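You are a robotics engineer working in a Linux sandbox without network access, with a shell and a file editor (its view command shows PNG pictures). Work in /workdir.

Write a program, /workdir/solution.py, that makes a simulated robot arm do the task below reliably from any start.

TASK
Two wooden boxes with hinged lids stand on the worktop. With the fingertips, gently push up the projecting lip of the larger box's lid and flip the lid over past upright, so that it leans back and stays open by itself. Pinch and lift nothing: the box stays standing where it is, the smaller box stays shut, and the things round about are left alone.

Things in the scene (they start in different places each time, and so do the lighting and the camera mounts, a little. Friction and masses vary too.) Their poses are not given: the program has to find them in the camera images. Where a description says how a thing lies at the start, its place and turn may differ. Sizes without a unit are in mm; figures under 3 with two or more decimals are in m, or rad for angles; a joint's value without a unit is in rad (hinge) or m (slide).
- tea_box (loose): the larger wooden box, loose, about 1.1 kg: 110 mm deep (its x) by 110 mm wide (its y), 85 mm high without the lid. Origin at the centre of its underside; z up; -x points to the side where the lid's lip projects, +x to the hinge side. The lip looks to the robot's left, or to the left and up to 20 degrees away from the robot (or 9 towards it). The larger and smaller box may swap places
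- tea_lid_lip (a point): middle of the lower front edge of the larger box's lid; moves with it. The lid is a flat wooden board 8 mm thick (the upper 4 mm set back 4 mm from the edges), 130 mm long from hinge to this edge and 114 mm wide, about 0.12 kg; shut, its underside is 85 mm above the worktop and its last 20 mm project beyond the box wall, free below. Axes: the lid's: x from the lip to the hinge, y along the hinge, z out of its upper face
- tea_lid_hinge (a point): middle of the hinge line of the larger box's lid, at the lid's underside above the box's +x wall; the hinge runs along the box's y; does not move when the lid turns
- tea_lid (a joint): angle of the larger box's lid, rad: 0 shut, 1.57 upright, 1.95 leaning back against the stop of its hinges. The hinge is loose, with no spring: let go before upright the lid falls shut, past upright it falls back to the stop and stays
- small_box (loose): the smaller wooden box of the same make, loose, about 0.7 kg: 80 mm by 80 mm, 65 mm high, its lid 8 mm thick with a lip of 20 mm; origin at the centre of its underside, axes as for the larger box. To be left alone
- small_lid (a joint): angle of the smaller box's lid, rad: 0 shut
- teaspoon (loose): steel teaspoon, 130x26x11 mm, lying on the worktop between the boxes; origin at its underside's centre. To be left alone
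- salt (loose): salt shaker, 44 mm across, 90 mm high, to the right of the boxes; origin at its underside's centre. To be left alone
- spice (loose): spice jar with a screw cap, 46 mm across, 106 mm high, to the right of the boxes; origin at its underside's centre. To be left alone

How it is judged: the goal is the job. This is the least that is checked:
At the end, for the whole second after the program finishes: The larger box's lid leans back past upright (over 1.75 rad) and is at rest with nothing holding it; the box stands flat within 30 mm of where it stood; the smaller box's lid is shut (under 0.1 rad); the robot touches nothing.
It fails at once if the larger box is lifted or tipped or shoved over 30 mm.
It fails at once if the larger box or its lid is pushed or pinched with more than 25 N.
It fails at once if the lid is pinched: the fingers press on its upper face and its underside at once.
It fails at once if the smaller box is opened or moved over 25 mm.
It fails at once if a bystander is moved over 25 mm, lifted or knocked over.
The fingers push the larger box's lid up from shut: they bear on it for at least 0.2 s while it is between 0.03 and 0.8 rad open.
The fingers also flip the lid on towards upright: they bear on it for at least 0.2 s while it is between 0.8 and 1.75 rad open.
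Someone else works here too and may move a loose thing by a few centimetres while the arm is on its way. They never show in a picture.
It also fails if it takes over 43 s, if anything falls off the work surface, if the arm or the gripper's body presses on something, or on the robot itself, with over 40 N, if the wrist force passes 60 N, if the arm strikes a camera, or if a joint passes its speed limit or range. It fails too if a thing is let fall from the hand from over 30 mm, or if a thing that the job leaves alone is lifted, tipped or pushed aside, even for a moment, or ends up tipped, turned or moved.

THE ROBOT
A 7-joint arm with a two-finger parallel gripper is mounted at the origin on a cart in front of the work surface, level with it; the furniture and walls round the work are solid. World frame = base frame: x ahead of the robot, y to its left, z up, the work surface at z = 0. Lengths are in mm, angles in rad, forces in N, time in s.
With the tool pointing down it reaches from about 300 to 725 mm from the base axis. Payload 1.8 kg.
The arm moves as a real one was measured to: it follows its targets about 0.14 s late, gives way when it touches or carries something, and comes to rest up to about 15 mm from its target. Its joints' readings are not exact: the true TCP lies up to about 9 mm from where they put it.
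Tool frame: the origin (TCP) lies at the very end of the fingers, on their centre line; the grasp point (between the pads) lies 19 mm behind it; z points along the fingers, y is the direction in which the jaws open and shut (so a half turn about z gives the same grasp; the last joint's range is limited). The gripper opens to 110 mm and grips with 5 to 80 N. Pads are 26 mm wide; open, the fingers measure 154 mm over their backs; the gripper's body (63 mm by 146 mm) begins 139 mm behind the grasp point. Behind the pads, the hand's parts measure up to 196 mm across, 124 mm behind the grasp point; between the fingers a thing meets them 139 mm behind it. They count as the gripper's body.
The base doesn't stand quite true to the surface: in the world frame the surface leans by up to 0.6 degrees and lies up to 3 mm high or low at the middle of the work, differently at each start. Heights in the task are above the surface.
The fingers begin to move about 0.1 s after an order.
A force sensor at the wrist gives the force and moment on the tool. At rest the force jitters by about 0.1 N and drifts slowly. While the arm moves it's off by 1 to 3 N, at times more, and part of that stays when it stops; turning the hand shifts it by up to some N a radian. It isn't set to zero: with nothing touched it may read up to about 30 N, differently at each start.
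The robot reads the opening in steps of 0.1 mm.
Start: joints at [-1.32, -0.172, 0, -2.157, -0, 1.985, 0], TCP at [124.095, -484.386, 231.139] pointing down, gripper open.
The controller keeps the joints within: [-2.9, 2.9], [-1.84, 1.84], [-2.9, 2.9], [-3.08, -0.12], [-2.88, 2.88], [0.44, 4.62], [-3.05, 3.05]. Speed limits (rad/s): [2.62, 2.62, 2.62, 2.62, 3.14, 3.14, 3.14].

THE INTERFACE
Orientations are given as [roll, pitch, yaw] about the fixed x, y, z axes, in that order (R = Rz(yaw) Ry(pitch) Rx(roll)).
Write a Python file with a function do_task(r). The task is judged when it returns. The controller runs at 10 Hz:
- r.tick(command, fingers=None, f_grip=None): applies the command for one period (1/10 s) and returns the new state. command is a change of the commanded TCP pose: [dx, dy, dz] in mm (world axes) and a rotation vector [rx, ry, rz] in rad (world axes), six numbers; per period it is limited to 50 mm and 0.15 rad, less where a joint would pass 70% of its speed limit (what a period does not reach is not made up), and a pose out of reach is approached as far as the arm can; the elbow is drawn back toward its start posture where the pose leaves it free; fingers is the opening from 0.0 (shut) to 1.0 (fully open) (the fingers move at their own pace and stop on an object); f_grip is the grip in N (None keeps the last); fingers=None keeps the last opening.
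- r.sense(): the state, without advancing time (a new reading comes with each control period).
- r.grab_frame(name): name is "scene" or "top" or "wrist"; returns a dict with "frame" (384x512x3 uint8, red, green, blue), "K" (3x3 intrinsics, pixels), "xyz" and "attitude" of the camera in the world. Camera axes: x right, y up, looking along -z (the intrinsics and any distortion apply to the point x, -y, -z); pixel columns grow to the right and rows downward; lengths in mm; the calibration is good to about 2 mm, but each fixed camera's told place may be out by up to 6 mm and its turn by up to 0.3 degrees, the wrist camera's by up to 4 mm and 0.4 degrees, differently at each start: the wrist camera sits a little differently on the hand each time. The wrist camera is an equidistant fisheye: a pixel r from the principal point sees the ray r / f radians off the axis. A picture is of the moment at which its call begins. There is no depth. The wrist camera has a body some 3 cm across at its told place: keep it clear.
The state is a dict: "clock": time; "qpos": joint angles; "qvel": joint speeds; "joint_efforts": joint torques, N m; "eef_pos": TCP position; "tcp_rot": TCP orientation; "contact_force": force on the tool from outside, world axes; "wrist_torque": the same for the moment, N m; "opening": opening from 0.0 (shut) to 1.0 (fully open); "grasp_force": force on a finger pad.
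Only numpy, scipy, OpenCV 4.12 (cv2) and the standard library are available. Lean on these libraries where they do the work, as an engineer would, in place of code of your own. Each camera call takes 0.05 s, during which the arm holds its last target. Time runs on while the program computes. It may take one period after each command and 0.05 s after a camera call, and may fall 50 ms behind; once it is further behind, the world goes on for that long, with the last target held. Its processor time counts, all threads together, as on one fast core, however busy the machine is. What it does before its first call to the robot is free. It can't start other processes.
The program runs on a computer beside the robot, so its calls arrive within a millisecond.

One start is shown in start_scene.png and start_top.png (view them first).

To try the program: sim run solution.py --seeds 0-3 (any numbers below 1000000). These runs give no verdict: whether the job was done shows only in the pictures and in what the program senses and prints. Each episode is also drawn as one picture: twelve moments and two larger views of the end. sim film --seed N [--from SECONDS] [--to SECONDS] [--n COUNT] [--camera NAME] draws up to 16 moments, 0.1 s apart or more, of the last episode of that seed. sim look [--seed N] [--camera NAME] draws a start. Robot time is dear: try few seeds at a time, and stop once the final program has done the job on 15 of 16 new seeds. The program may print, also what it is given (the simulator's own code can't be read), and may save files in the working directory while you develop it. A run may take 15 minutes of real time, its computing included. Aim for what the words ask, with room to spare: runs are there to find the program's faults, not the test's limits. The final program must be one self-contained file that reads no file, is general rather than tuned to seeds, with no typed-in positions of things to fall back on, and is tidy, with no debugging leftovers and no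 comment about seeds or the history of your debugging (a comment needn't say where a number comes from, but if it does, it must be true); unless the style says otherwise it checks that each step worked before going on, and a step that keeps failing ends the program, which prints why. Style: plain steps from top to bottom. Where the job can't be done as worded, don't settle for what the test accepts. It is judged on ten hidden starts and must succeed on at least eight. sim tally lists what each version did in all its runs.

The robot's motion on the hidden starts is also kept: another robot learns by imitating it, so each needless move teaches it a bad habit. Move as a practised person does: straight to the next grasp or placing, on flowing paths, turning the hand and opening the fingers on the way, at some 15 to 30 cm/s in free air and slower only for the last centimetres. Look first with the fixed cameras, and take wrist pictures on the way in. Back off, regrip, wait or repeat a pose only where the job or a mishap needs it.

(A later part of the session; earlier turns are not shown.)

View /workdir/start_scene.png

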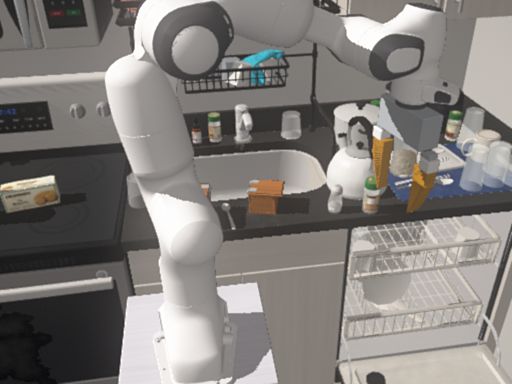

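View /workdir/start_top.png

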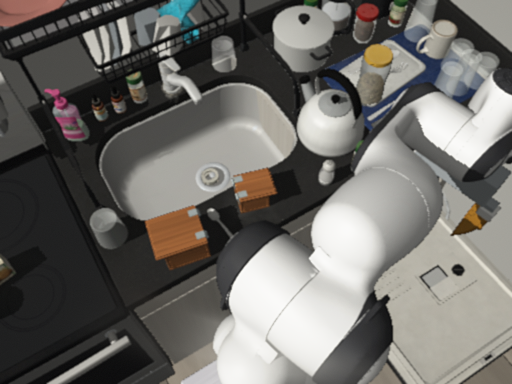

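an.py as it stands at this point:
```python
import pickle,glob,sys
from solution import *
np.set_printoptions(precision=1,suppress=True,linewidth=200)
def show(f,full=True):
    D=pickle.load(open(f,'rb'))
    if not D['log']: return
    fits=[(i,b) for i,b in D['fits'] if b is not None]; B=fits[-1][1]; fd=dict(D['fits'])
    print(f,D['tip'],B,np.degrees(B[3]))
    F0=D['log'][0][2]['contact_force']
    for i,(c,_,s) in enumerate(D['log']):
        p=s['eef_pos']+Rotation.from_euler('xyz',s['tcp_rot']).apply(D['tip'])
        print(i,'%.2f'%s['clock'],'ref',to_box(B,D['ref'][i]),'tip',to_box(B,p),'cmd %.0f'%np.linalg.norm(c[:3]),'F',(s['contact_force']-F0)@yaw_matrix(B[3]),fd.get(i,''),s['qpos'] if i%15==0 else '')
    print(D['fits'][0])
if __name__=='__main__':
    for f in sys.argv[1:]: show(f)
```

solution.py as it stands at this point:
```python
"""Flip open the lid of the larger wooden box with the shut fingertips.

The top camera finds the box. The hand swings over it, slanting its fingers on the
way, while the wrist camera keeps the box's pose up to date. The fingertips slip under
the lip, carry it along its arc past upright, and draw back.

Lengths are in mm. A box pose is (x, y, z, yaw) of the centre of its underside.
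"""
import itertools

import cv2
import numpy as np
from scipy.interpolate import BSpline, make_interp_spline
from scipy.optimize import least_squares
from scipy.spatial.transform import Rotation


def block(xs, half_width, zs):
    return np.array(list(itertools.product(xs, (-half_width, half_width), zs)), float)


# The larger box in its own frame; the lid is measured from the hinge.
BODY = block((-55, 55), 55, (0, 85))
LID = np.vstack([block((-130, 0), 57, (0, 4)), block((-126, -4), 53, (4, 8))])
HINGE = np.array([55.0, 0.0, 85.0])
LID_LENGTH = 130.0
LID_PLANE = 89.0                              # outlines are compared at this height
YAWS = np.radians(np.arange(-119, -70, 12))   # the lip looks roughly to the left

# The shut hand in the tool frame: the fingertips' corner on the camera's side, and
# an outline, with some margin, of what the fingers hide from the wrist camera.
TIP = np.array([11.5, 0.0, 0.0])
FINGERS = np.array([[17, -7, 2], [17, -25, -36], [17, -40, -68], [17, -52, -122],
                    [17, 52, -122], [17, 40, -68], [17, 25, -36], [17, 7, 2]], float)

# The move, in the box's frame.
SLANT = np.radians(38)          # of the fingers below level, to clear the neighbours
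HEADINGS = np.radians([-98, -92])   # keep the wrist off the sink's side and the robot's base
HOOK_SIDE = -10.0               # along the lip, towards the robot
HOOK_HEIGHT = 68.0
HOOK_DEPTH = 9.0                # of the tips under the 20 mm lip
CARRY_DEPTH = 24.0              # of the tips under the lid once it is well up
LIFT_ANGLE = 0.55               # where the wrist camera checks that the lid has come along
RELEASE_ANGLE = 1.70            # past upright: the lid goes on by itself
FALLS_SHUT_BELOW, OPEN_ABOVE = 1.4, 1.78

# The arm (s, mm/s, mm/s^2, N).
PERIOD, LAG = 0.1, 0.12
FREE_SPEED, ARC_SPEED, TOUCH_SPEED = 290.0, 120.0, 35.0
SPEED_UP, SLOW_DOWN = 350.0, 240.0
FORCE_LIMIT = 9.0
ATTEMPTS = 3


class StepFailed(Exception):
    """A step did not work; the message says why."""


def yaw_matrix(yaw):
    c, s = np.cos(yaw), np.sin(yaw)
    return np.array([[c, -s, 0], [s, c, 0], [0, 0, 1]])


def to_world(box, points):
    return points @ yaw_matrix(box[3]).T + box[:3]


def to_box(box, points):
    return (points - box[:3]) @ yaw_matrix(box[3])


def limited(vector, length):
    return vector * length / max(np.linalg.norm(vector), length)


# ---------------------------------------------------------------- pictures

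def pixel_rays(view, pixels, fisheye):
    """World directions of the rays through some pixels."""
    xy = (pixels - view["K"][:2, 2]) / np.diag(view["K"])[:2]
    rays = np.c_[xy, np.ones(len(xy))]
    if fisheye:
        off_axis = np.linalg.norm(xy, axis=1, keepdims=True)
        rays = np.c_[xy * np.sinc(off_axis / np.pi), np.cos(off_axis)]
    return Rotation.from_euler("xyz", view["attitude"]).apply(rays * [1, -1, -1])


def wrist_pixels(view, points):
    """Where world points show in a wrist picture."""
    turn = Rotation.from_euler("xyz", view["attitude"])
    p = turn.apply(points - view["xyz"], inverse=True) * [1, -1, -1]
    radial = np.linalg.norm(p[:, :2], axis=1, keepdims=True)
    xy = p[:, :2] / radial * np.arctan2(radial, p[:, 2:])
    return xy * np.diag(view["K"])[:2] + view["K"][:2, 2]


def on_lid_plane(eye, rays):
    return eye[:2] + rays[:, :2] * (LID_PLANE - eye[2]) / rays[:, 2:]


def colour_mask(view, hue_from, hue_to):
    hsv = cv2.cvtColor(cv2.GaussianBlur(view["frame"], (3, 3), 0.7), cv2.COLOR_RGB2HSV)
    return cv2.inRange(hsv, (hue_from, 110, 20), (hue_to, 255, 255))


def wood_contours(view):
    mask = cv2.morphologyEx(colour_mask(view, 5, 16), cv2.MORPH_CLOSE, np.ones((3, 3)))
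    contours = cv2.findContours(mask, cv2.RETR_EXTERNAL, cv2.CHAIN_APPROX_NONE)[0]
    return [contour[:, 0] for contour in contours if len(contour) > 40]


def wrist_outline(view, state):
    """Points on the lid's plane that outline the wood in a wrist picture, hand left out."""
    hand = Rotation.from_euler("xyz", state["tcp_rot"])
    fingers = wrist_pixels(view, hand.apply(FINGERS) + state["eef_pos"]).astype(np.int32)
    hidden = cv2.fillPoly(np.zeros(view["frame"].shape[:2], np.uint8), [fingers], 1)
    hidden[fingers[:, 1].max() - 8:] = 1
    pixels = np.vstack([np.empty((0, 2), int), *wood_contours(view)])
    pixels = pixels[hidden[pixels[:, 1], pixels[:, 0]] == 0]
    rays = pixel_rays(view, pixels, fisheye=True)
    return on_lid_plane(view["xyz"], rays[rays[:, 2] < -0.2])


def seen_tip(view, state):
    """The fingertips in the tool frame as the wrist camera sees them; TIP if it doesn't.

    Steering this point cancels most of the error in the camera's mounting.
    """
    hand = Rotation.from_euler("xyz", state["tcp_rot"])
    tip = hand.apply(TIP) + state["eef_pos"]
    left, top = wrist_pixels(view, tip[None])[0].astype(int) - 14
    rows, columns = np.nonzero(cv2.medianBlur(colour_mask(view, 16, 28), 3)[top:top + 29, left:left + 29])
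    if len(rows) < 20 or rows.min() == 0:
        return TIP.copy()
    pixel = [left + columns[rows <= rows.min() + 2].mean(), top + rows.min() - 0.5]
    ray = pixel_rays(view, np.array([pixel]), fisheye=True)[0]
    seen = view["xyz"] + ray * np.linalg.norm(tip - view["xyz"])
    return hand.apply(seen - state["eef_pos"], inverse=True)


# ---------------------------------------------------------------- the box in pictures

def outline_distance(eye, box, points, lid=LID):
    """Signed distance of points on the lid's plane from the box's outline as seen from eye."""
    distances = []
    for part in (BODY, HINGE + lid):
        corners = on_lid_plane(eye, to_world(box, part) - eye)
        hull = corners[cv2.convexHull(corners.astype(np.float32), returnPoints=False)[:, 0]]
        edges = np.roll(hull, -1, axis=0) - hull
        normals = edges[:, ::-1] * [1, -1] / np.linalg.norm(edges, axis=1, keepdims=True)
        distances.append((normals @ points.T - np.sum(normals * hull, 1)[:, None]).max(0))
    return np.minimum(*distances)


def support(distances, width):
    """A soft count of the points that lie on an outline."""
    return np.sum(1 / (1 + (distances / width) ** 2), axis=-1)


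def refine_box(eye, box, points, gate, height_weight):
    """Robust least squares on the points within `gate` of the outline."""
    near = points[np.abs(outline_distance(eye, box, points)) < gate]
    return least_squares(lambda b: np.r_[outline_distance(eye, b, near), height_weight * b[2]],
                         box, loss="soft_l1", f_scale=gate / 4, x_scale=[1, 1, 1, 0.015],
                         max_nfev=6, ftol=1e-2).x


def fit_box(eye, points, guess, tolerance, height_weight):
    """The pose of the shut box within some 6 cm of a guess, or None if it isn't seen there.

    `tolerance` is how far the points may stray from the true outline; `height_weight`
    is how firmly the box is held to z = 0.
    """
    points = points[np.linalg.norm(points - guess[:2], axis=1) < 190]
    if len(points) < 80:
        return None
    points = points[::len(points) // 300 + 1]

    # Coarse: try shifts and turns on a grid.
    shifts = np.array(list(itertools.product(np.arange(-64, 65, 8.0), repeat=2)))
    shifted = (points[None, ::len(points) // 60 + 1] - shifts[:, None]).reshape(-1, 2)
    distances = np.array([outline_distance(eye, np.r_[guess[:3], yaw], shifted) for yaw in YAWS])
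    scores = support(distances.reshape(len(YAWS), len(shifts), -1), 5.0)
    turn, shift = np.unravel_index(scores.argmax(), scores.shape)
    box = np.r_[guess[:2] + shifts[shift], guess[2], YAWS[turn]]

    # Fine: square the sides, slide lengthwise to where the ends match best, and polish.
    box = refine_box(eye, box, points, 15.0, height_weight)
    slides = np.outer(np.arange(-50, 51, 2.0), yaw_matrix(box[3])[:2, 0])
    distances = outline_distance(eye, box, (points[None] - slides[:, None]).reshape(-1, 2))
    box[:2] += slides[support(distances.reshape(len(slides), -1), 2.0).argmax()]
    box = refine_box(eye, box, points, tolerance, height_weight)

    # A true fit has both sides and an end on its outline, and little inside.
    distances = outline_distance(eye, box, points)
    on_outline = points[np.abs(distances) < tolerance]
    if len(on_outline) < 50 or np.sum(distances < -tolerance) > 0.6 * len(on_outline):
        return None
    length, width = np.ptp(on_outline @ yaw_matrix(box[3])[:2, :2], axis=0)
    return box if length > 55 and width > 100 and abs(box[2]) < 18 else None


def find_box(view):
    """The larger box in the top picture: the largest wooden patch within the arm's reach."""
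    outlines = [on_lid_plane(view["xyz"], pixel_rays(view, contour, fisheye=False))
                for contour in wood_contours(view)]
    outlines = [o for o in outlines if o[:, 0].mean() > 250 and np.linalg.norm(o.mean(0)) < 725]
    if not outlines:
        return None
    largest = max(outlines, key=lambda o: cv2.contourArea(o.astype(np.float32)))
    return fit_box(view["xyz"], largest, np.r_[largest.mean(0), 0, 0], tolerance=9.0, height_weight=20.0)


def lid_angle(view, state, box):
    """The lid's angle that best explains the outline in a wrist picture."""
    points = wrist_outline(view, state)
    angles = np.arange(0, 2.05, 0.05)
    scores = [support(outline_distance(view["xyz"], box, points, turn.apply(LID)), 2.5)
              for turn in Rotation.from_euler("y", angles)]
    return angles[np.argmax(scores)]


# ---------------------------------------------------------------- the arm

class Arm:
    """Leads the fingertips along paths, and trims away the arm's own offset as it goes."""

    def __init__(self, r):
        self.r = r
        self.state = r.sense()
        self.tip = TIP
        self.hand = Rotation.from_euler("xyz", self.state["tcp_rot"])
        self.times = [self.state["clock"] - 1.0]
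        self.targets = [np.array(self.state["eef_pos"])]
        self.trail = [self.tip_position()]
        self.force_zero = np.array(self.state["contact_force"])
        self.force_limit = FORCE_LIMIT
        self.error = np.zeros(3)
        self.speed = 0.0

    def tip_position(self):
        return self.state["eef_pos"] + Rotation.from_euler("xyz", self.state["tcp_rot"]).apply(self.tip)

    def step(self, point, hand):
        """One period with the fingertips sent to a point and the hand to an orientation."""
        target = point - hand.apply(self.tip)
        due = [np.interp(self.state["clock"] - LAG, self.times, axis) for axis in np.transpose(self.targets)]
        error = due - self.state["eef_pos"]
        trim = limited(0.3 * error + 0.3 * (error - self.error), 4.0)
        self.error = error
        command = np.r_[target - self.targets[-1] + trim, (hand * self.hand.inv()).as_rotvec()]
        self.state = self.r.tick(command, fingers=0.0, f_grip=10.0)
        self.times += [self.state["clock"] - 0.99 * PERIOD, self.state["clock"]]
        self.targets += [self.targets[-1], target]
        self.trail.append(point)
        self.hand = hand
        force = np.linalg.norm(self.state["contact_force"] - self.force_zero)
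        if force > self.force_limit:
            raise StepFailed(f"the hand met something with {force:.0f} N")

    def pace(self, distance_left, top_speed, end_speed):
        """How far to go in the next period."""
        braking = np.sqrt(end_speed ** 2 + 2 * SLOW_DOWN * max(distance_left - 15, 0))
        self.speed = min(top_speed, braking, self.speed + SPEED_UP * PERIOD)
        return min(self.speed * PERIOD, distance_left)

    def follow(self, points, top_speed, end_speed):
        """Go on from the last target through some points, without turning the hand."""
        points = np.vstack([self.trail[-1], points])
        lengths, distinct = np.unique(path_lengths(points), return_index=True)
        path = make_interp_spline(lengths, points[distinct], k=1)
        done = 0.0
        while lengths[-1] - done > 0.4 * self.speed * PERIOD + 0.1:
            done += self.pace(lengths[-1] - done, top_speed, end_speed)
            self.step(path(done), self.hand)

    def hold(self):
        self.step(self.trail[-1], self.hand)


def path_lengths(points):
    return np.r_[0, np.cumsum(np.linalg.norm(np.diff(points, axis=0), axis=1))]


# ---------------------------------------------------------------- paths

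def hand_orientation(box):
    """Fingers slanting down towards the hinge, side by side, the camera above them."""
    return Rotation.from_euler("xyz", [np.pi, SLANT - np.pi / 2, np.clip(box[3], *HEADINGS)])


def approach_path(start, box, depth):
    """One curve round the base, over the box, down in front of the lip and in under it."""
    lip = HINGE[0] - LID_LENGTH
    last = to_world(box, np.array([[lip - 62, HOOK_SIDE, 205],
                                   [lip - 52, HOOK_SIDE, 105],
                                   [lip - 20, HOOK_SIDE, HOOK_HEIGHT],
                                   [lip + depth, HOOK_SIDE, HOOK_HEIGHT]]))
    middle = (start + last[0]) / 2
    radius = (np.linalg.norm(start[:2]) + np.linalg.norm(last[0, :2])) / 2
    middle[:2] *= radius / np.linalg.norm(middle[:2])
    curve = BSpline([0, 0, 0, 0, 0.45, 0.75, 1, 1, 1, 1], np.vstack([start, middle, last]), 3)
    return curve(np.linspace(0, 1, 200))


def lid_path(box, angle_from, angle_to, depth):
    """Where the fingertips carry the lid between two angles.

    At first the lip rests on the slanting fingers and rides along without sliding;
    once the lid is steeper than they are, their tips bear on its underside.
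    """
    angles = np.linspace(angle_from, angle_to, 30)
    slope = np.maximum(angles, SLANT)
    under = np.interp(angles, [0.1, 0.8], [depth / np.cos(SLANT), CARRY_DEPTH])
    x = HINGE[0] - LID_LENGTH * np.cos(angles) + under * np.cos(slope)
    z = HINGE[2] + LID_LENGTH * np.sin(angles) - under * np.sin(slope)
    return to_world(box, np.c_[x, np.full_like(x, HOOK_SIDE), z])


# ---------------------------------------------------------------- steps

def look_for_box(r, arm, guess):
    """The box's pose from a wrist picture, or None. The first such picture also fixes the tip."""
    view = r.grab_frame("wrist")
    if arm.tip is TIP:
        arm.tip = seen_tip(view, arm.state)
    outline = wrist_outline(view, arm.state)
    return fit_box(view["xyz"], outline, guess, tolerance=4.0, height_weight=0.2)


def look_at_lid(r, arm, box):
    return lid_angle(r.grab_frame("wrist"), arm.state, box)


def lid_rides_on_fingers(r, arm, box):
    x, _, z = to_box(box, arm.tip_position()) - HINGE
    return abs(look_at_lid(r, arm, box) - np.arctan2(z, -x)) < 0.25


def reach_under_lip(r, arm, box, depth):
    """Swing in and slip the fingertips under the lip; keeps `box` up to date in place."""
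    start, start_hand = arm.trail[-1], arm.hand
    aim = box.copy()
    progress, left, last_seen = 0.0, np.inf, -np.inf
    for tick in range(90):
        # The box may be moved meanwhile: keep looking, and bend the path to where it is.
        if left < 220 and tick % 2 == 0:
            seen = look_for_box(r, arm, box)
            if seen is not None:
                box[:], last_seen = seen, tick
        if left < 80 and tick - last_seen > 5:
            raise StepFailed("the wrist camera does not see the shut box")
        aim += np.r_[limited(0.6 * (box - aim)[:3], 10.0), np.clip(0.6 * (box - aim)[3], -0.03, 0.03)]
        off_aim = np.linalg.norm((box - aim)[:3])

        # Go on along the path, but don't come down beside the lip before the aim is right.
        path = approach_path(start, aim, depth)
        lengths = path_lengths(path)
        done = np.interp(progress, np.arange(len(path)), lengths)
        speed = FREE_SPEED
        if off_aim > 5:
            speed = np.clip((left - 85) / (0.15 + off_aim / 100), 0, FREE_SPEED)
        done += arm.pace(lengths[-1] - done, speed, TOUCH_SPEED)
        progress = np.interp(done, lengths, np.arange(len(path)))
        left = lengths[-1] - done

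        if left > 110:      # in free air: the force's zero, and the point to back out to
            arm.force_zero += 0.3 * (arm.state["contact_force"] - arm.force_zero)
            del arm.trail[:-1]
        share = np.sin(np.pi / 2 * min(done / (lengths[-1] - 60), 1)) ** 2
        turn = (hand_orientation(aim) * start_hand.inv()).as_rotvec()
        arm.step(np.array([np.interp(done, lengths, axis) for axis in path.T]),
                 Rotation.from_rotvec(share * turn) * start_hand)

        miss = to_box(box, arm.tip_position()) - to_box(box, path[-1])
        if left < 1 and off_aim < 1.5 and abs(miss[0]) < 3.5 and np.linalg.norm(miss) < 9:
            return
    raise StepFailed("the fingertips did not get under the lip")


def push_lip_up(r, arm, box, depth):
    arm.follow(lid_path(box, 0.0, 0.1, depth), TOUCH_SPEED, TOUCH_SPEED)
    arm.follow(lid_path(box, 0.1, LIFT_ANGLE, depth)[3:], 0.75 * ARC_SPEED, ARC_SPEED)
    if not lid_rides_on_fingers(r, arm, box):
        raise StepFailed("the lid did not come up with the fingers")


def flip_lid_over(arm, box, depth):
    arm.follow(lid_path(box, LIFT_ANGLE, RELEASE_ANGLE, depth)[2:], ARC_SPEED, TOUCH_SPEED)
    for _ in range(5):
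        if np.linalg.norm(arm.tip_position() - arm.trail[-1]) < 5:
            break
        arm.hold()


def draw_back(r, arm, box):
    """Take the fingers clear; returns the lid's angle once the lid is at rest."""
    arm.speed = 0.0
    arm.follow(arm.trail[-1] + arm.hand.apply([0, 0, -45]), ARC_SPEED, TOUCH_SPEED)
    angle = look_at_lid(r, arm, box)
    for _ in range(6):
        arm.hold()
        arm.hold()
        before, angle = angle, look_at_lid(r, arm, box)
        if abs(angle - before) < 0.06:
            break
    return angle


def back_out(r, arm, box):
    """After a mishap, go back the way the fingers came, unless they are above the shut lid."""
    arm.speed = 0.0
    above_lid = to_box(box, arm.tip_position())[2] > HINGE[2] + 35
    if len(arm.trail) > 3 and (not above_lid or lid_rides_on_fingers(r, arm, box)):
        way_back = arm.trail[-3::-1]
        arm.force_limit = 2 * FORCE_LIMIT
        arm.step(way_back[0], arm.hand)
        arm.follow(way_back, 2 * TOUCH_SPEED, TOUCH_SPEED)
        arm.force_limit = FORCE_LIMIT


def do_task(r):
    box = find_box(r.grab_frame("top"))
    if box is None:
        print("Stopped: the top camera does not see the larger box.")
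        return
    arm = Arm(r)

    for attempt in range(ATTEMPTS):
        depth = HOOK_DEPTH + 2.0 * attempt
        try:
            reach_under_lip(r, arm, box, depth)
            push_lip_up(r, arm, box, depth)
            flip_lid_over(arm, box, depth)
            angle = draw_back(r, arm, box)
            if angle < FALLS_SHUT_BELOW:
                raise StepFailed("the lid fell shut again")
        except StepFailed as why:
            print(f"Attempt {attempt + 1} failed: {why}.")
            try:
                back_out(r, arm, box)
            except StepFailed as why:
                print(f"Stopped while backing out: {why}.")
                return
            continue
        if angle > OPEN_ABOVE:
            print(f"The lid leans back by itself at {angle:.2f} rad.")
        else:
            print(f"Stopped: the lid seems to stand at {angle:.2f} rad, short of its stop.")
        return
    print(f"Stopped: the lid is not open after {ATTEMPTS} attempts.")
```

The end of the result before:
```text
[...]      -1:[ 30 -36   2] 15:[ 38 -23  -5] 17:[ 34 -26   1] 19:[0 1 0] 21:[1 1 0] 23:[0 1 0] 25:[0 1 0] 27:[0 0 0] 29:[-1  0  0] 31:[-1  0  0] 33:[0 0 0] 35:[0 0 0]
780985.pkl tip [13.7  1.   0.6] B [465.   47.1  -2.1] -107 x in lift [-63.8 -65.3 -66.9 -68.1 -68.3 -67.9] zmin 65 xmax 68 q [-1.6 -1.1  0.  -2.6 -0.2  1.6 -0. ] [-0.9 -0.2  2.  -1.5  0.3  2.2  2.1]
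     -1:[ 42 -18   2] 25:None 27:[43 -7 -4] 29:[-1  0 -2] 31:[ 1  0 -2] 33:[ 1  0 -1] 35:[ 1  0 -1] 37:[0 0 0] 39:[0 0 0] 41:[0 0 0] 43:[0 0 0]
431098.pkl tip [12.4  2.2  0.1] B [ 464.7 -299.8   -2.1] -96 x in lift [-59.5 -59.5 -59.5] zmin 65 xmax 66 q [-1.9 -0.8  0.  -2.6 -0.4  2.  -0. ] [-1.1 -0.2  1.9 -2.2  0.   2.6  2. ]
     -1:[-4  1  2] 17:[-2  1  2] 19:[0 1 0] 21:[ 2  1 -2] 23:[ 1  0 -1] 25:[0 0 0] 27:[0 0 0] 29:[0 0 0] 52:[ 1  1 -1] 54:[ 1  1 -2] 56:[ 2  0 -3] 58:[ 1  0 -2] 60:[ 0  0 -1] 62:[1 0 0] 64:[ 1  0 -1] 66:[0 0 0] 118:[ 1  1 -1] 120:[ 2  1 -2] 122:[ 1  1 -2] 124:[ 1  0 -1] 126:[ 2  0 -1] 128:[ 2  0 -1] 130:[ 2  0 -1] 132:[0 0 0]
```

```bash
cd /workdir; python3 - <<'E'
import pickle,glob,numpy as np
np.set_printoptions(precision=2,suppress=True,linewidth=220)
D=pickle.load(open(glob.glob('d/r_*780985.pkl')[0],'rb'))
for i,(c,_,s) in list(enumerate(D['log']))[10:36]: print(i,s['eef_pos'].round(),s['qvel'],c)
E
python3 an.py d/r_*181958.pkl | sed -n 12,62p; sim film --seed 9 --from 3 --to 18.5 --n 16 --camera wrist
```

```text
10 [ 260. -363.  226.] [ 0.33 -0.49  0.45 -0.52  0.05  0.29  0.81] [17.75 21.75 -2.64 -0.04 -0.   -0.01]
11 [ 279. -340.  224.] [ 0.34 -0.47  0.5  -0.49  0.03  0.29  0.89] [17.19 21.51 -2.21 -0.04 -0.   -0.02]
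12 [ 297. -316.  221.] [ 0.34 -0.44  0.55 -0.43 -0.    0.27  0.96] [16.84 21.47 -1.74 -0.04 -0.   -0.02]
13 [ 314. -293.  218.] [ 0.33 -0.39  0.61 -0.34  0.    0.22  1.02] [16.62 21.81 -1.48 -0.05 -0.   -0.02]
14 [ 330. -269.  216.] [ 0.31 -0.31  0.67 -0.24  0.    0.16  1.08] [16.17 22.28 -1.49 -0.05 -0.   -0.02]
15 [ 347. -244.  214.] [ 0.28 -0.24  0.74 -0.13  0.    0.1   1.13] [15.33 22.57 -1.62 -0.05 -0.   -0.02]
16 [ 362. -218.  212.] [ 0.23 -0.15  0.79 -0.02 -0.1   0.02  1.19] [14.31 22.59 -1.7  -0.05 -0.   -0.02]
17 [ 375. -194.  209.] [ 0.18 -0.08  0.82  0.01 -0.22  0.    1.25] [13.5  22.74 -1.7  -0.05 -0.   -0.02]
18 [ 386. -172.  205.] [ 0.1   0.    0.88  0.1  -0.29 -0.    1.28] [13.57 24.21 -1.53 -0.05 -0.   -0.02]
19 [ 396. -151.  203.] [-0.   -0.    0.93  0.24 -0.32 -0.2   1.26] [13.62 26.24 -0.86 -0.05 -0.   -0.02]
20 [ 405. -127.  204.] [-0.04  0.07  0.98  0.41 -0.36 -0.41  1.27] [12.79 28.41 -1.7  -0.05 -0.   -0.02]
21 [ 414. -101.  206.] [-0.28  0.2   1.18  0.59 -0.4  -0.52  1.27] [12.51 28.97 -3.87 -0.05 -0.   -0.02]
22 [424. -73. 205.] [-0.65  0.31  1.46  0.74 -0.4  -0.56  1.21] [10.99 28.56 -5.48 -0.04 -0.   -0.02]
23 [435. -45. 199.] [-1.04  0.28  1.68  0.82 -0.22 -0.52  1.  ] [ 9.27 28.72 -6.02 -0.04 -0.   -0.02]
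24 [445. -17. 190.] [-1.19  0.04  1.64  0.88 -0.   -0.5   0.67] [ 6.81 28.67 -4.47 -0.04 -0.   -0.01]
25 [456.  11. 184.] [-1.01 -0.09  1.33  0.91  0.12 -0.55  0.45] [ 4.13 28.25 -2.96 -0.03 -0.   -0.01]
26 [466.  49. 182.] [-0.49 -0.33  0.64  0.69  0.34 -0.47  0.13] [ 2.34 30.51 -6.72 -0.03 -0.   -0.01]
27 [467.  73. 180.] [-0.37 -0.48  0.55  0.72  0.45 -0.49  0.12] [ -0.59  25.07 -10.61  -0.02  -0.    -0.01]
28 [467. 106. 170.] [-0.24 -0.61  0.38  0.55  0.41 -0.27  0.09] [  5.66  19.95 -19.4   -0.02  -0.    -0.01]
29 [469. 125. 157.] [-0.31 -0.68  0.39  0.55  0.46 -0.15  0.09] [  3.09  12.33 -22.83  -0.01  -0.    -0.  ]
30 [474. 141. 131.] [-0.23 -0.64  0.19  0.39  0.29 -0.08 -0.  ] [ 5.67  8.07 -5.92 -0.   -0.   -0.  ]
31 [479. 144. 119.] [-0.21 -0.52  0.07  0.41  0.26 -0.13 -0.  ] [ 4.17  8.91 -4.7  -0.   -0.   -0.  ]
32 [487. 149. 111.] [-0.15 -0.29  0.    0.39  0.17 -0.2   0.  ] [ 3.91 10.72 -0.83 -0.   -0.   -0.  ]
33 [490. 156. 111.] [-0.13 -0.22 -0.    0.44  0.18 -0.26 -0.  ] [ 2.26  9.7  -1.82 -0.   -0.   -0.  ]
34 [494. 169. 111.] [-0.06 -0.15 -0.    0.29  0.15 -0.14  0.  ] [ 0.19  3.76 -6.81 -0.   -0.   -0.  ]
35 [495. 175. 107.] [-0.02 -0.16  0.    0.11  0.19  0.01 -0.  ] [ -0.99  -3.03 -12.26  -0.    -0.    -0.  ]
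10 1.15 ref [  53.6 -195.3  218.3] tip [  78.6 -212.9  224.3] cmd 27 F [-0.4 -0.2  3.9]  
11 1.25 ref [  35.  -173.2  215.5] tip [  54.9 -189.3  220.5] cmd 26 F [-0.9 -1.3  1.5]  
12 1.35 ref [  15.6 -151.9  212.2] tip [  31.2 -168.7  215.5] cmd 25 F [-0.8 -0.1 -1.3]  
13 1.45 ref [  -4.4 -131.3  208.3] tip [   8.8 -150.9  210. ] cmd 25 F [ 0.4  1.9 -0.8]  
14 1.55 ref [ -25.1 -111.6  203.4] tip [ -11.8 -135.3  204.8] cmd 26 F [-1.2  1.2 -1.4]  
15 1.65 ref [-46.2 -92.8 196.9] tip [ -30.  -121.   200.8] cmd 26 F [-2.7  1.1 -0.8] [ 444.6 -297.5   -7.4   -1.4] [-1.  -0.8  0.8 -2.8 -0.   2.4  1.2]
16 1.80 ref [-62.5 -68.4 183.7] tip [ -52.3 -102.6  193.1] cmd 37 F [ 0.6 -1.1 -0.6]  
17 1.90 ref [-78.2 -50.1 167.8] tip [-63.6 -88.5 188.2] cmd 29 F [-0.6 -0.  -0.2] [ 441.1 -294.4   -0.8   -1.4] 
18 2.05 ref [-89.8 -40.6 151. ] tip [-78.  -63.4 177.7] cmd 25 F [-0.7  2.4  0.8]  
19 2.15 ref [-91.2 -36.7 130.4] tip [-84.5 -51.7 165.9] cmd 25 F [-2.5  1.3  1.9] [ 460.8 -255.9   -1.7   -1.4] 
20 2.30 ref [-98.7 -30.6 128.4] tip [-89.6 -43.2 141.7] cmd 13 F [-0.   0.6 -2.3]  
21 2.40 ref [-106.2  -24.3  126.5] tip [-92.4 -38.6 132. ] cmd 12 F [ 1.1 -0.9 -1.3] [ 460.4 -256.    -2.    -1.4] 
22 2.55 ref [-113.7  -17.9  124.3] tip [-100.3  -27.   124.8] cmd 13 F [ 0.2  0.6 -1.2]  
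23 2.65 ref [-119.6  -12.9  122.4] tip [-107.7  -20.3  123.6] cmd 9 F [-0.3  0.5  0. ] [ 460.1 -255.7   -2.3   -1.4] 
24 2.80 ref [-121.   -10.7  117.1] tip [-119.5  -11.1  123.1] cmd 6 F [-1.1  1.4 -0.3]  
25 2.90 ref [-119.1   -9.8  108.7] tip [-123.7   -7.7  120.4] cmd 10 F [-1.1  1.5 -0.1] [ 460.1 -255.9   -2.4   -1.4] 
26 3.05 ref [-114.2   -9.8   97.5] tip [-122.7   -9.9  111.4] cmd 14 F [-0.8  0.3 -1. ]  
27 3.15 ref [-105.8   -9.8   85. ] tip [-118.8  -10.1  102.1] cmd 17 F [-0.1 -0.2  0.1] [ 459.7 -255.4   -2.4   -1.4] 
28 3.30 ref [-96.8  -9.9  76.6] tip [-109.1  -10.4   84.8] cmd 13 F [-0.9  0.2  1.2]  
29 3.40 ref [-88.3 -10.   71.8] tip [-101.3  -10.7   75.7] cmd 10 F [-0.7  0.  -1.3] [ 459.4 -254.6   -1.8   -1.4] 
30 3.55 ref [-82.2 -10.1  69.9] tip [-89.6 -11.8  68. ] cmd 7 F [ 0.6  0.6 -1.1]  [-1.6 -0.8  1.8 -2.5 -0.2  2.5  2. ]
31 3.65 ref [-78.5 -10.2  69.2] tip [-83.7 -12.   66.7] cmd 4 F [-1.3  0.6 -1.9] [ 459.4 -255.1   -1.9   -1.4] 
32 3.80 ref [-74.9 -10.1  68.7] tip [-78.6 -12.   66.9] cmd 3 F [-0.1  0.6 -0.9]  
33 3.90 ref [-71.4 -10.   68.3] tip [-76.9 -11.5  67.1] cmd 4 F [-1.1  0.6 -1.4] [ 459.2 -255.4   -2.2   -1.4] 
34 4.05 ref [-67.7 -10.   68. ] tip [-74.  -10.6  67.4] cmd 4 F [-0.5  1.  -0.4]  
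35 4.15 ref [-66.3 -10.   67.9] tip [-71.2 -10.2  67.5] cmd 3 F [-0.6  0.2 -0.9] [ 459.3 -255.7   -2.1   -1.4] 
36 4.30 ref [-66.1 -10.   68. ] tip [-66.9 -10.4  67.6] cmd 1 F [-0.6  0.  -0.2]  
37 4.40 ref [-66.1 -10.   71.5] tip [-65.3 -10.7  67.7] cmd 4 F [-0.3  0.9 -0.5]  
38 4.50 ref [-66. -10.  75.] tip [-65.  -10.   68.2] cmd 4 F [-1.1  0.5 -0.9]  
39 4.60 ref [-66.  -10.   78.5] tip [-64.4  -8.3  69.6] cmd 5 F [-1.   0.9 -1.3]  
40 4.70 ref [-65.9 -10.   82. ] tip [-62.3  -6.4  73. ] cmd 6 F [-1.5  0.4 -1.6]  
41 4.80 ref [-65.8 -10.   85.5] tip [-60.5  -5.6  78. ] cmd 5 F [-1.6 -0.2 -2.7]  
42 4.90 ref [-65.5 -10.   89. ] tip [-60.2  -5.4  84.5] cmd 5 F [-1.9  0.3 -2.1]  
43 5.00 ref [-65.4 -10.   90.9] tip [-61.1  -4.7  91. ] cmd 3 F [-1.3 -0.1 -1.8]  
44 5.10 ref [-63.6 -10.   97.7] tip [-62.7  -4.   96. ] cmd 5 F [-2.4  1.2 -1.6]  
45 5.20 ref [-60.7 -10.  106.2] tip [-62.9  -4.1 101.3] cmd 7 F [-1.1  1.2 -1.7]  [-1.6 -0.8  1.8 -2.5 -0.2  2.5  2. ]
46 5.30 ref [-57.2 -10.  114.5] tip [-61.1  -4.9 108. ] cmd 8 F [-0.7  1.4 -2.5]  
47 5.40 ref [-53.1 -10.  122.5] tip [-57.9  -6.3 115.6] cmd 9 F [-1.8  1.3 -2.1]  
48 5.50 ref [-48.4 -10.  130.2] tip [-53.7  -8.1 123.7] cmd 9 F [-1.8  0.6 -1.2]  
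49 5.60 ref [-43.2 -10.  137.5] tip [-49.   -9.7 131.4] cmd 8 F [-1.2  1.8 -1.8]  
50 5.70 ref [-40.5 -10.  140.9] tip [-44.4 -10.8 138. ] cmd 4 F [-0.5  0.9 -0.7]  
51 5.85 ref [-32.4 -10.  149.8] tip [-39.6 -11.8 143.1] cmd 12 F [-1.   1.2 -0.3]  
52 5.95 ref [-23.4 -10.  157.7] tip [-34.8 -12.5 147.9] cmd 11 F [-1.6  0.  -1.1]  
53 6.05 ref [-14.1 -10.  165.3] tip [-27.6 -14.  154.9] cmd 13 F [-0.5  1.3 -1.3]  
54 6.15 ref [ -4.6 -10.  172.6] tip [-19.2 -16.2 162.9] cmd 13 F [-1.5  0.8 -1.6]  
55 6.25 ref [  5.7 -10.  178.8] tip [-11.  -17.6 170.8] cmd 13 F [-1.1  0.2 -1.3]  
56 6.35 ref [ 16.6 -10.  183.8] tip [ -2.4 -17.7 177.7] cmd 14 F [-0.6  0.5 -1.8]  
57 6.45 ref [ 28.  -10.  187.5] tip [  8.  -16.5 183.1] cmd 14 F [-1.   0.2 -1.6]  
58 6.55 ref [ 39.5 -10.  189.9] tip [ 20.9 -14.7 187.7] cmd 14 F [-0.8  0.5 -1.7]  
59 6.65 ref [ 48.4 -10.  190.8] tip [ 35.2 -13.6 191.5] cmd 10 F [-1.1  2.2  0.2]  
60 6.75 ref [ 54.5 -10.  191. ] tip [ 47.8 -13.3 193. ] cmd 6 F [ 1.6  0.4 -0.3]  [-1.7 -0.7  1.5 -2.5 -0.4  2.5  1.8]
picture: /workdir/pics/part_0_9.png
```

View /workdir/pics/part_0_9.png

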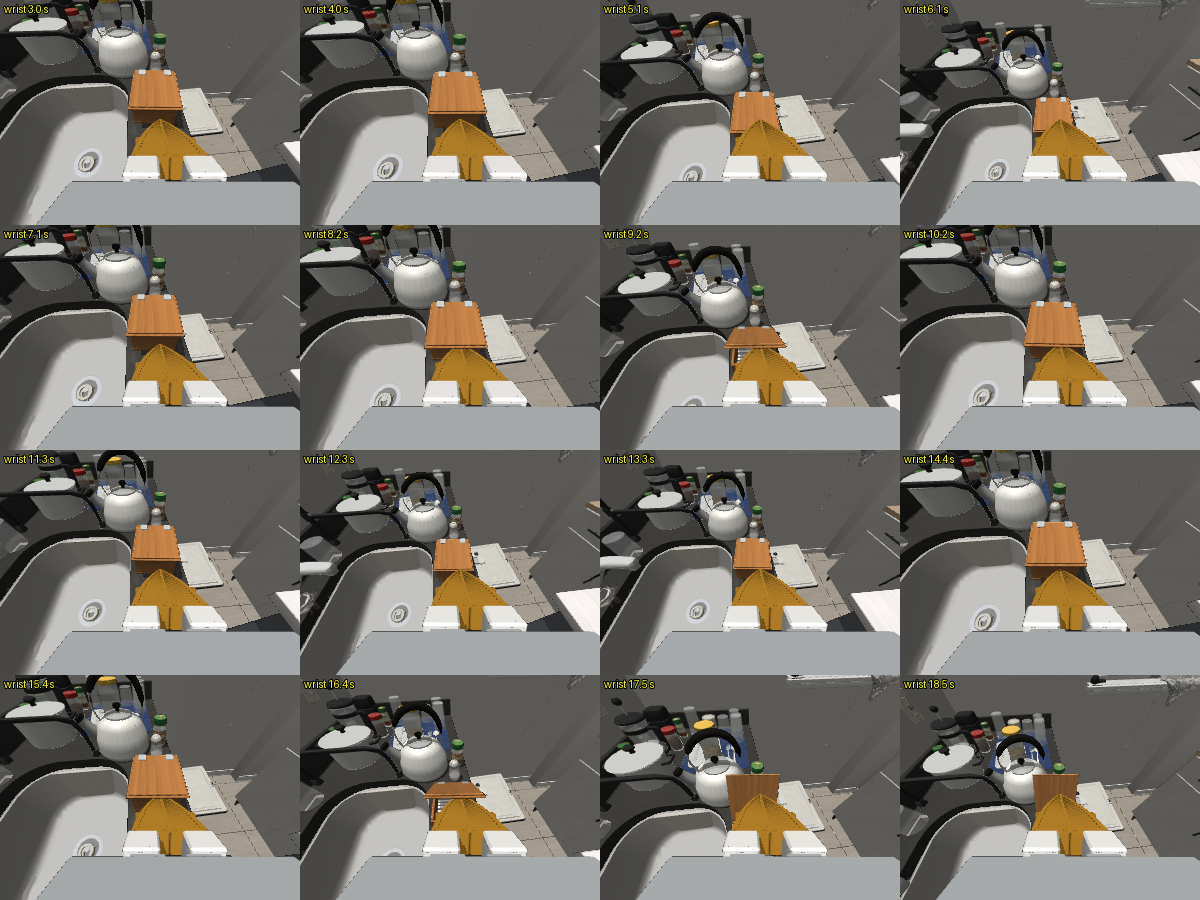

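```bash
cd /workdir; python3 - <<'E'
s=open('solution.py').read()
def R(a,b):
    global s
    assert a in s,a
    s=s.replace(a,b)
R('''        """How far to go in the next period."""''','''        """How far to go in the next period, so that the path ends on a whole step."""''')
R("        return min(self.speed * PERIOD, distance_left)\n","""        if self.speed < 1:
            return 0.0
        return distance_left / max(round(distance_left / (self.speed * PERIOD)), 1)
""")
R("while lengths[-1] - done > 0.4 * self.speed * PERIOD + 0.1:","while lengths[-1] - done > 0.01:")
R("1)) ** 2\n","1)) ** 1.5\n")
R("= 290.0, 120.0","= 275.0, 120.0")
R('''    rows, columns = np.nonzero(cv2.medianBlur(colour_mask(view, 16, 28), 3)[top:top + 29, left:left + 29])
''','''    yellow = cv2.medianBlur(colour_mask(view, 16, 28), 3)
    rows, columns = np.nonzero(yellow[top:top + 29, left:left + 29])
''')
R('''    return fit_box(view["xyz"], largest, np.r_[largest.mean(0), 0, 0], tolerance=9.0, height_weight=20.0)''','''    guess = np.r_[largest.mean(0), 0, 0]
    return fit_box(view["xyz"], largest, guess, tolerance=9.0, height_weight=20.0)''')
R('''def wood_contours(view):
''','''def wood_contours(view):
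    """Pixel outlines of the orange-brown patches."""
''')
R('''def push_lip_up(r, arm, box, depth):
''','''def push_lip_up(r, arm, box, depth):
    """Rise slowly until the tips are above the box's wall, then start along the arc."""
''')
R('''def flip_lid_over(arm, box, depth):
''','''def flip_lid_over(arm, box, depth):
    """Carry the lid on past upright, and let the arm catch up before it turns back."""
''')
open('solution.py','w').write(s)
E
sed -n '205,420p' solution.py; sim run solution.py --seeds 100-107
```

```text
def find_box(view):
    """The larger box in the top picture: the largest wooden patch within the arm's reach."""
    outlines = [on_lid_plane(view["xyz"], pixel_rays(view, contour, fisheye=False))
                for contour in wood_contours(view)]
    outlines = [o for o in outlines if o[:, 0].mean() > 250 and np.linalg.norm(o.mean(0)) < 725]
    if not outlines:
        return None
    largest = max(outlines, key=lambda o: cv2.contourArea(o.astype(np.float32)))
    guess = np.r_[largest.mean(0), 0, 0]
    return fit_box(view["xyz"], largest, guess, tolerance=9.0, height_weight=20.0)


def lid_angle(view, state, box):
    """The lid's angle that best explains the outline in a wrist picture."""
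    points = wrist_outline(view, state)
    angles = np.arange(0, 2.05, 0.05)
    scores = [support(outline_distance(view["xyz"], box, points, turn.apply(LID)), 2.5)
              for turn in Rotation.from_euler("y", angles)]
    return angles[np.argmax(scores)]


# ---------------------------------------------------------------- the arm

class Arm:
    """Leads the fingertips along paths, and trims away the arm's own offset as it goes."""

    def __init__(self, r):
        self.r = r
        self.state = r.sense()
        self.tip = TIP
        self.hand = Rotation.from_euler("xyz", self.state["tcp_rot"])
        self.times = [self.state["clock"] - 1.0]
        self.targets = [np.array(self.state["eef_pos"])]
        self.trail = [self.tip_position()]
        self.force_zero = np.array(self.state["contact_force"])
        self.force_limit = FORCE_LIMIT
        self.error = np.zeros(3)
        self.speed = 0.0

    def tip_position(self):
        return self.state["eef_pos"] + Rotation.from_euler("xyz", self.state["tcp_rot"]).apply(self.tip)

    def step(self, point, hand):
        """One period with the fingertips sent to a point and the hand to an orientation."""
        target = point - hand.apply(self.tip)
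        due = [np.interp(self.state["clock"] - LAG, self.times, axis) for axis in np.transpose(self.targets)]
        error = due - self.state["eef_pos"]
        trim = limited(0.3 * error + 0.3 * (error - self.error), 4.0)
        self.error = error
        command = np.r_[target - self.targets[-1] + trim, (hand * self.hand.inv()).as_rotvec()]
        self.state = self.r.tick(command, fingers=0.0, f_grip=10.0)
        self.times += [self.state["clock"] - 0.99 * PERIOD, self.state["clock"]]
        self.targets += [self.targets[-1], target]
        self.trail.append(point)
        self.hand = hand
        force = np.linalg.norm(self.state["contact_force"] - self.force_zero)
        if force > self.force_limit:
            raise StepFailed(f"the hand met something with {force:.0f} N")

    def pace(self, distance_left, top_speed, end_speed):
        """How far to go in the next period, so that the path ends on a whole step."""
        braking = np.sqrt(end_speed ** 2 + 2 * SLOW_DOWN * max(distance_left - 15, 0))
        self.speed = min(top_speed, braking, self.speed + SPEED_UP * PERIOD)
        if self.speed < 1:
            return 0.0
        return distance_left / max(round(distance_left / (self.speed * PERIOD)), 1)

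    def follow(self, points, top_speed, end_speed):
        """Go on from the last target through some points, without turning the hand."""
        points = np.vstack([self.trail[-1], points])
        lengths, distinct = np.unique(path_lengths(points), return_index=True)
        path = make_interp_spline(lengths, points[distinct], k=1)
        done = 0.0
        while lengths[-1] - done > 0.01:
            done += self.pace(lengths[-1] - done, top_speed, end_speed)
            self.step(path(done), self.hand)

    def hold(self):
        self.step(self.trail[-1], self.hand)


def path_lengths(points):
    return np.r_[0, np.cumsum(np.linalg.norm(np.diff(points, axis=0), axis=1))]


# ---------------------------------------------------------------- paths

def hand_orientation(box):
    """Fingers slanting down towards the hinge, side by side, the camera above them."""
    return Rotation.from_euler("xyz", [np.pi, SLANT - np.pi / 2, np.clip(box[3], *HEADINGS)])


def approach_path(start, box, depth):
    """One curve round the base, over the box, down in front of the lip and in under it."""
    lip = HINGE[0] - LID_LENGTH
    last = to_world(box, np.array([[lip - 62, HOOK_SIDE, 205],
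                                   [lip - 52, HOOK_SIDE, 105],
                                   [lip - 20, HOOK_SIDE, HOOK_HEIGHT],
                                   [lip + depth, HOOK_SIDE, HOOK_HEIGHT]]))
    middle = (start + last[0]) / 2
    radius = (np.linalg.norm(start[:2]) + np.linalg.norm(last[0, :2])) / 2
    middle[:2] *= radius / np.linalg.norm(middle[:2])
    curve = BSpline([0, 0, 0, 0, 0.45, 0.75, 1, 1, 1, 1], np.vstack([start, middle, last]), 3)
    return curve(np.linspace(0, 1, 200))


def lid_path(box, angle_from, angle_to, depth):
    """Where the fingertips carry the lid between two angles.

    At first the lip rests on the slanting fingers and rides along without sliding;
    once the lid is steeper than they are, their tips bear on its underside.
    """
    angles = np.linspace(angle_from, angle_to, 30)
    slope = np.maximum(angles, SLANT)
    under = np.interp(angles, [0.1, 0.8], [depth / np.cos(SLANT), CARRY_DEPTH])
    x = HINGE[0] - LID_LENGTH * np.cos(angles) + under * np.cos(slope)
    z = HINGE[2] + LID_LENGTH * np.sin(angles) - under * np.sin(slope)
    return to_world(box, np.c_[x, np.full_like(x, HOOK_SIDE), z])


# ---------------------------------------------------------------- steps

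def look_for_box(r, arm, guess):
    """The box's pose from a wrist picture, or None. The first such picture also fixes the tip."""
    view = r.grab_frame("wrist")
    if arm.tip is TIP:
        arm.tip = seen_tip(view, arm.state)
    outline = wrist_outline(view, arm.state)
    return fit_box(view["xyz"], outline, guess, tolerance=4.0, height_weight=0.2)


def look_at_lid(r, arm, box):
    return lid_angle(r.grab_frame("wrist"), arm.state, box)


def lid_rides_on_fingers(r, arm, box):
    x, _, z = to_box(box, arm.tip_position()) - HINGE
    return abs(look_at_lid(r, arm, box) - np.arctan2(z, -x)) < 0.25


def reach_under_lip(r, arm, box, depth):
    """Swing in and slip the fingertips under the lip; keeps `box` up to date in place."""
    start, start_hand = arm.trail[-1], arm.hand
    aim = box.copy()
    progress, left, last_seen = 0.0, np.inf, -np.inf
    for tick in range(90):
        # The box may be moved meanwhile: keep looking, and bend the path to where it is.
        if left < 220 and tick % 2 == 0:
            seen = look_for_box(r, arm, box)
            if seen is not None:
                box[:], last_seen = seen, tick
        if left < 80 and tick - last_seen > 5:
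            raise StepFailed("the wrist camera does not see the shut box")
        aim += np.r_[limited(0.6 * (box - aim)[:3], 10.0), np.clip(0.6 * (box - aim)[3], -0.03, 0.03)]
        off_aim = np.linalg.norm((box - aim)[:3])

        # Go on along the path, but don't come down beside the lip before the aim is right.
        path = approach_path(start, aim, depth)
        lengths = path_lengths(path)
        done = np.interp(progress, np.arange(len(path)), lengths)
        speed = FREE_SPEED
        if off_aim > 5:
            speed = np.clip((left - 85) / (0.15 + off_aim / 100), 0, FREE_SPEED)
        done += arm.pace(lengths[-1] - done, speed, TOUCH_SPEED)
        progress = np.interp(done, lengths, np.arange(len(path)))
        left = lengths[-1] - done

        if left > 110:      # in free air: the force's zero, and the point to back out to
            arm.force_zero += 0.3 * (arm.state["contact_force"] - arm.force_zero)
            del arm.trail[:-1]
        share = np.sin(np.pi / 2 * min(done / (lengths[-1] - 60), 1)) ** 1.5
        turn = (hand_orientation(aim) * start_hand.inv()).as_rotvec()
        arm.step(np.array([np.interp(done, lengths, axis) for axis in path.T]),
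                 Rotation.from_rotvec(share * turn) * start_hand)

        miss = to_box(box, arm.tip_position()) - to_box(box, path[-1])
        if left < 1 and off_aim < 1.5 and abs(miss[0]) < 3.5 and np.linalg.norm(miss) < 9:
            return
    raise StepFailed("the fingertips did not get under the lip")


def push_lip_up(r, arm, box, depth):
    """Rise slowly until the tips are above the box's wall, then start along the arc."""
    arm.follow(lid_path(box, 0.0, 0.1, depth), TOUCH_SPEED, TOUCH_SPEED)
    arm.follow(lid_path(box, 0.1, LIFT_ANGLE, depth)[3:], 0.75 * ARC_SPEED, ARC_SPEED)
    if not lid_rides_on_fingers(r, arm, box):
        raise StepFailed("the lid did not come up with the fingers")


def flip_lid_over(arm, box, depth):
    """Carry the lid on past upright, and let the arm catch up before it turns back."""
    arm.follow(lid_path(box, LIFT_ANGLE, RELEASE_ANGLE, depth)[2:], ARC_SPEED, TOUCH_SPEED)
    for _ in range(5):
        if np.linalg.norm(arm.tip_position() - arm.trail[-1]) < 5:
            break
        arm.hold()


def draw_back(r, arm, box):
    """Take the fingers clear; returns the lid's angle once the lid is at rest."""
    arm.speed = 0.0
    arm.follow(arm.trail[-1] + arm.hand.apply([0, 0, -45]), ARC_SPEED, TOUCH_SPEED)
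    angle = look_at_lid(r, arm, box)
    for _ in range(6):
        arm.hold()
        arm.hold()
        before, angle = angle, look_at_lid(r, arm, box)
        if abs(angle - before) < 0.06:
            break
    return angle


def back_out(r, arm, box):
    """After a mishap, go back the way the fingers came, unless they are above the shut lid."""
    arm.speed = 0.0
    above_lid = to_box(box, arm.tip_position())[2] > HINGE[2] + 35
seed 100: ran (9.95 s)
  peaks (forces smoothed over 0.04 s; joint_speed as a share of its limit): {'wrist_N': 1.72, 'joint_speed': 0.46}
  printed:
    The lid leans back by itself at 1.90 rad.
seed 101: ran (9.0 s)
  peaks (forces smoothed over 0.04 s; joint_speed as a share of its limit): {'wrist_N': 1.71, 'joint_speed': 0.43}
  printed:
    The lid leans back by itself at 1.95 rad.
seed 102: ran (10.1 s)
  peaks (forces smoothed over 0.04 s; joint_speed as a share of its limit): {'wrist_N': 1.63, 'joint_speed': 0.6}
  printed:
    The lid leans back by itself at 1.95 rad.
seed 103: ran (8.9 s)
  peaks (forces smoothed over 0.04 s; joint_speed as a share of its limit): {'wrist_N': 2.14, 'joint_speed': 0.48}
  printed:
    The lid leans back by itself at 1.95 rad.
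seed 104: ran (10.2 s)
  peaks (forces smoothed over 0.04 s; joint_speed as a share of its limit): {'wrist_N': 1.53, 'joint_speed': 0.46}
  printed:
    The lid leans back by itself at 1.90 rad.
seed 105: ran (9.9 s)
  peaks (forces smoothed over 0.04 s; joint_speed as a share of its limit): {'wrist_N': 1.62, 'joint_speed': 0.45}
  printed:
    The lid leans back by itself at 1.95 rad.
seed 106: ran (8.9 s)
  peaks (forces smoothed over 0.04 s; joint_speed as a share of its limit): {'wrist_N': 2.01, 'joint_speed': 0.6}
  printed:
    The lid leans back by itself at 1.90 rad.
seed 107: ran (10.0 s)
  peaks (forces smoothed over 0.04 s; joint_speed as a share of its limit): {'wrist_N': 2.06, 'joint_speed': 0.41}
  printed:
    The lid leans back by itself at 1.95 rad.
seed 100 drawn, picture: /workdir/pics/film_27_100.png
seed 101 drawn, picture: /workdir/pics/film_27_101.png
seed 102 drawn, picture: /workdir/pics/film_27_102.png
seed 103 drawn, picture: /workdir/pics/film_27_103.png
seed 104 drawn, picture: /workdir/pics/film_27_104.png
seed 105 drawn, picture: /workdir/pics/film_27_105.png
seed 106 drawn, picture: /workdir/pics/film_27_106.png
seed 107 drawn, picture: /workdir/pics/film_27_107.png
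8 run
```

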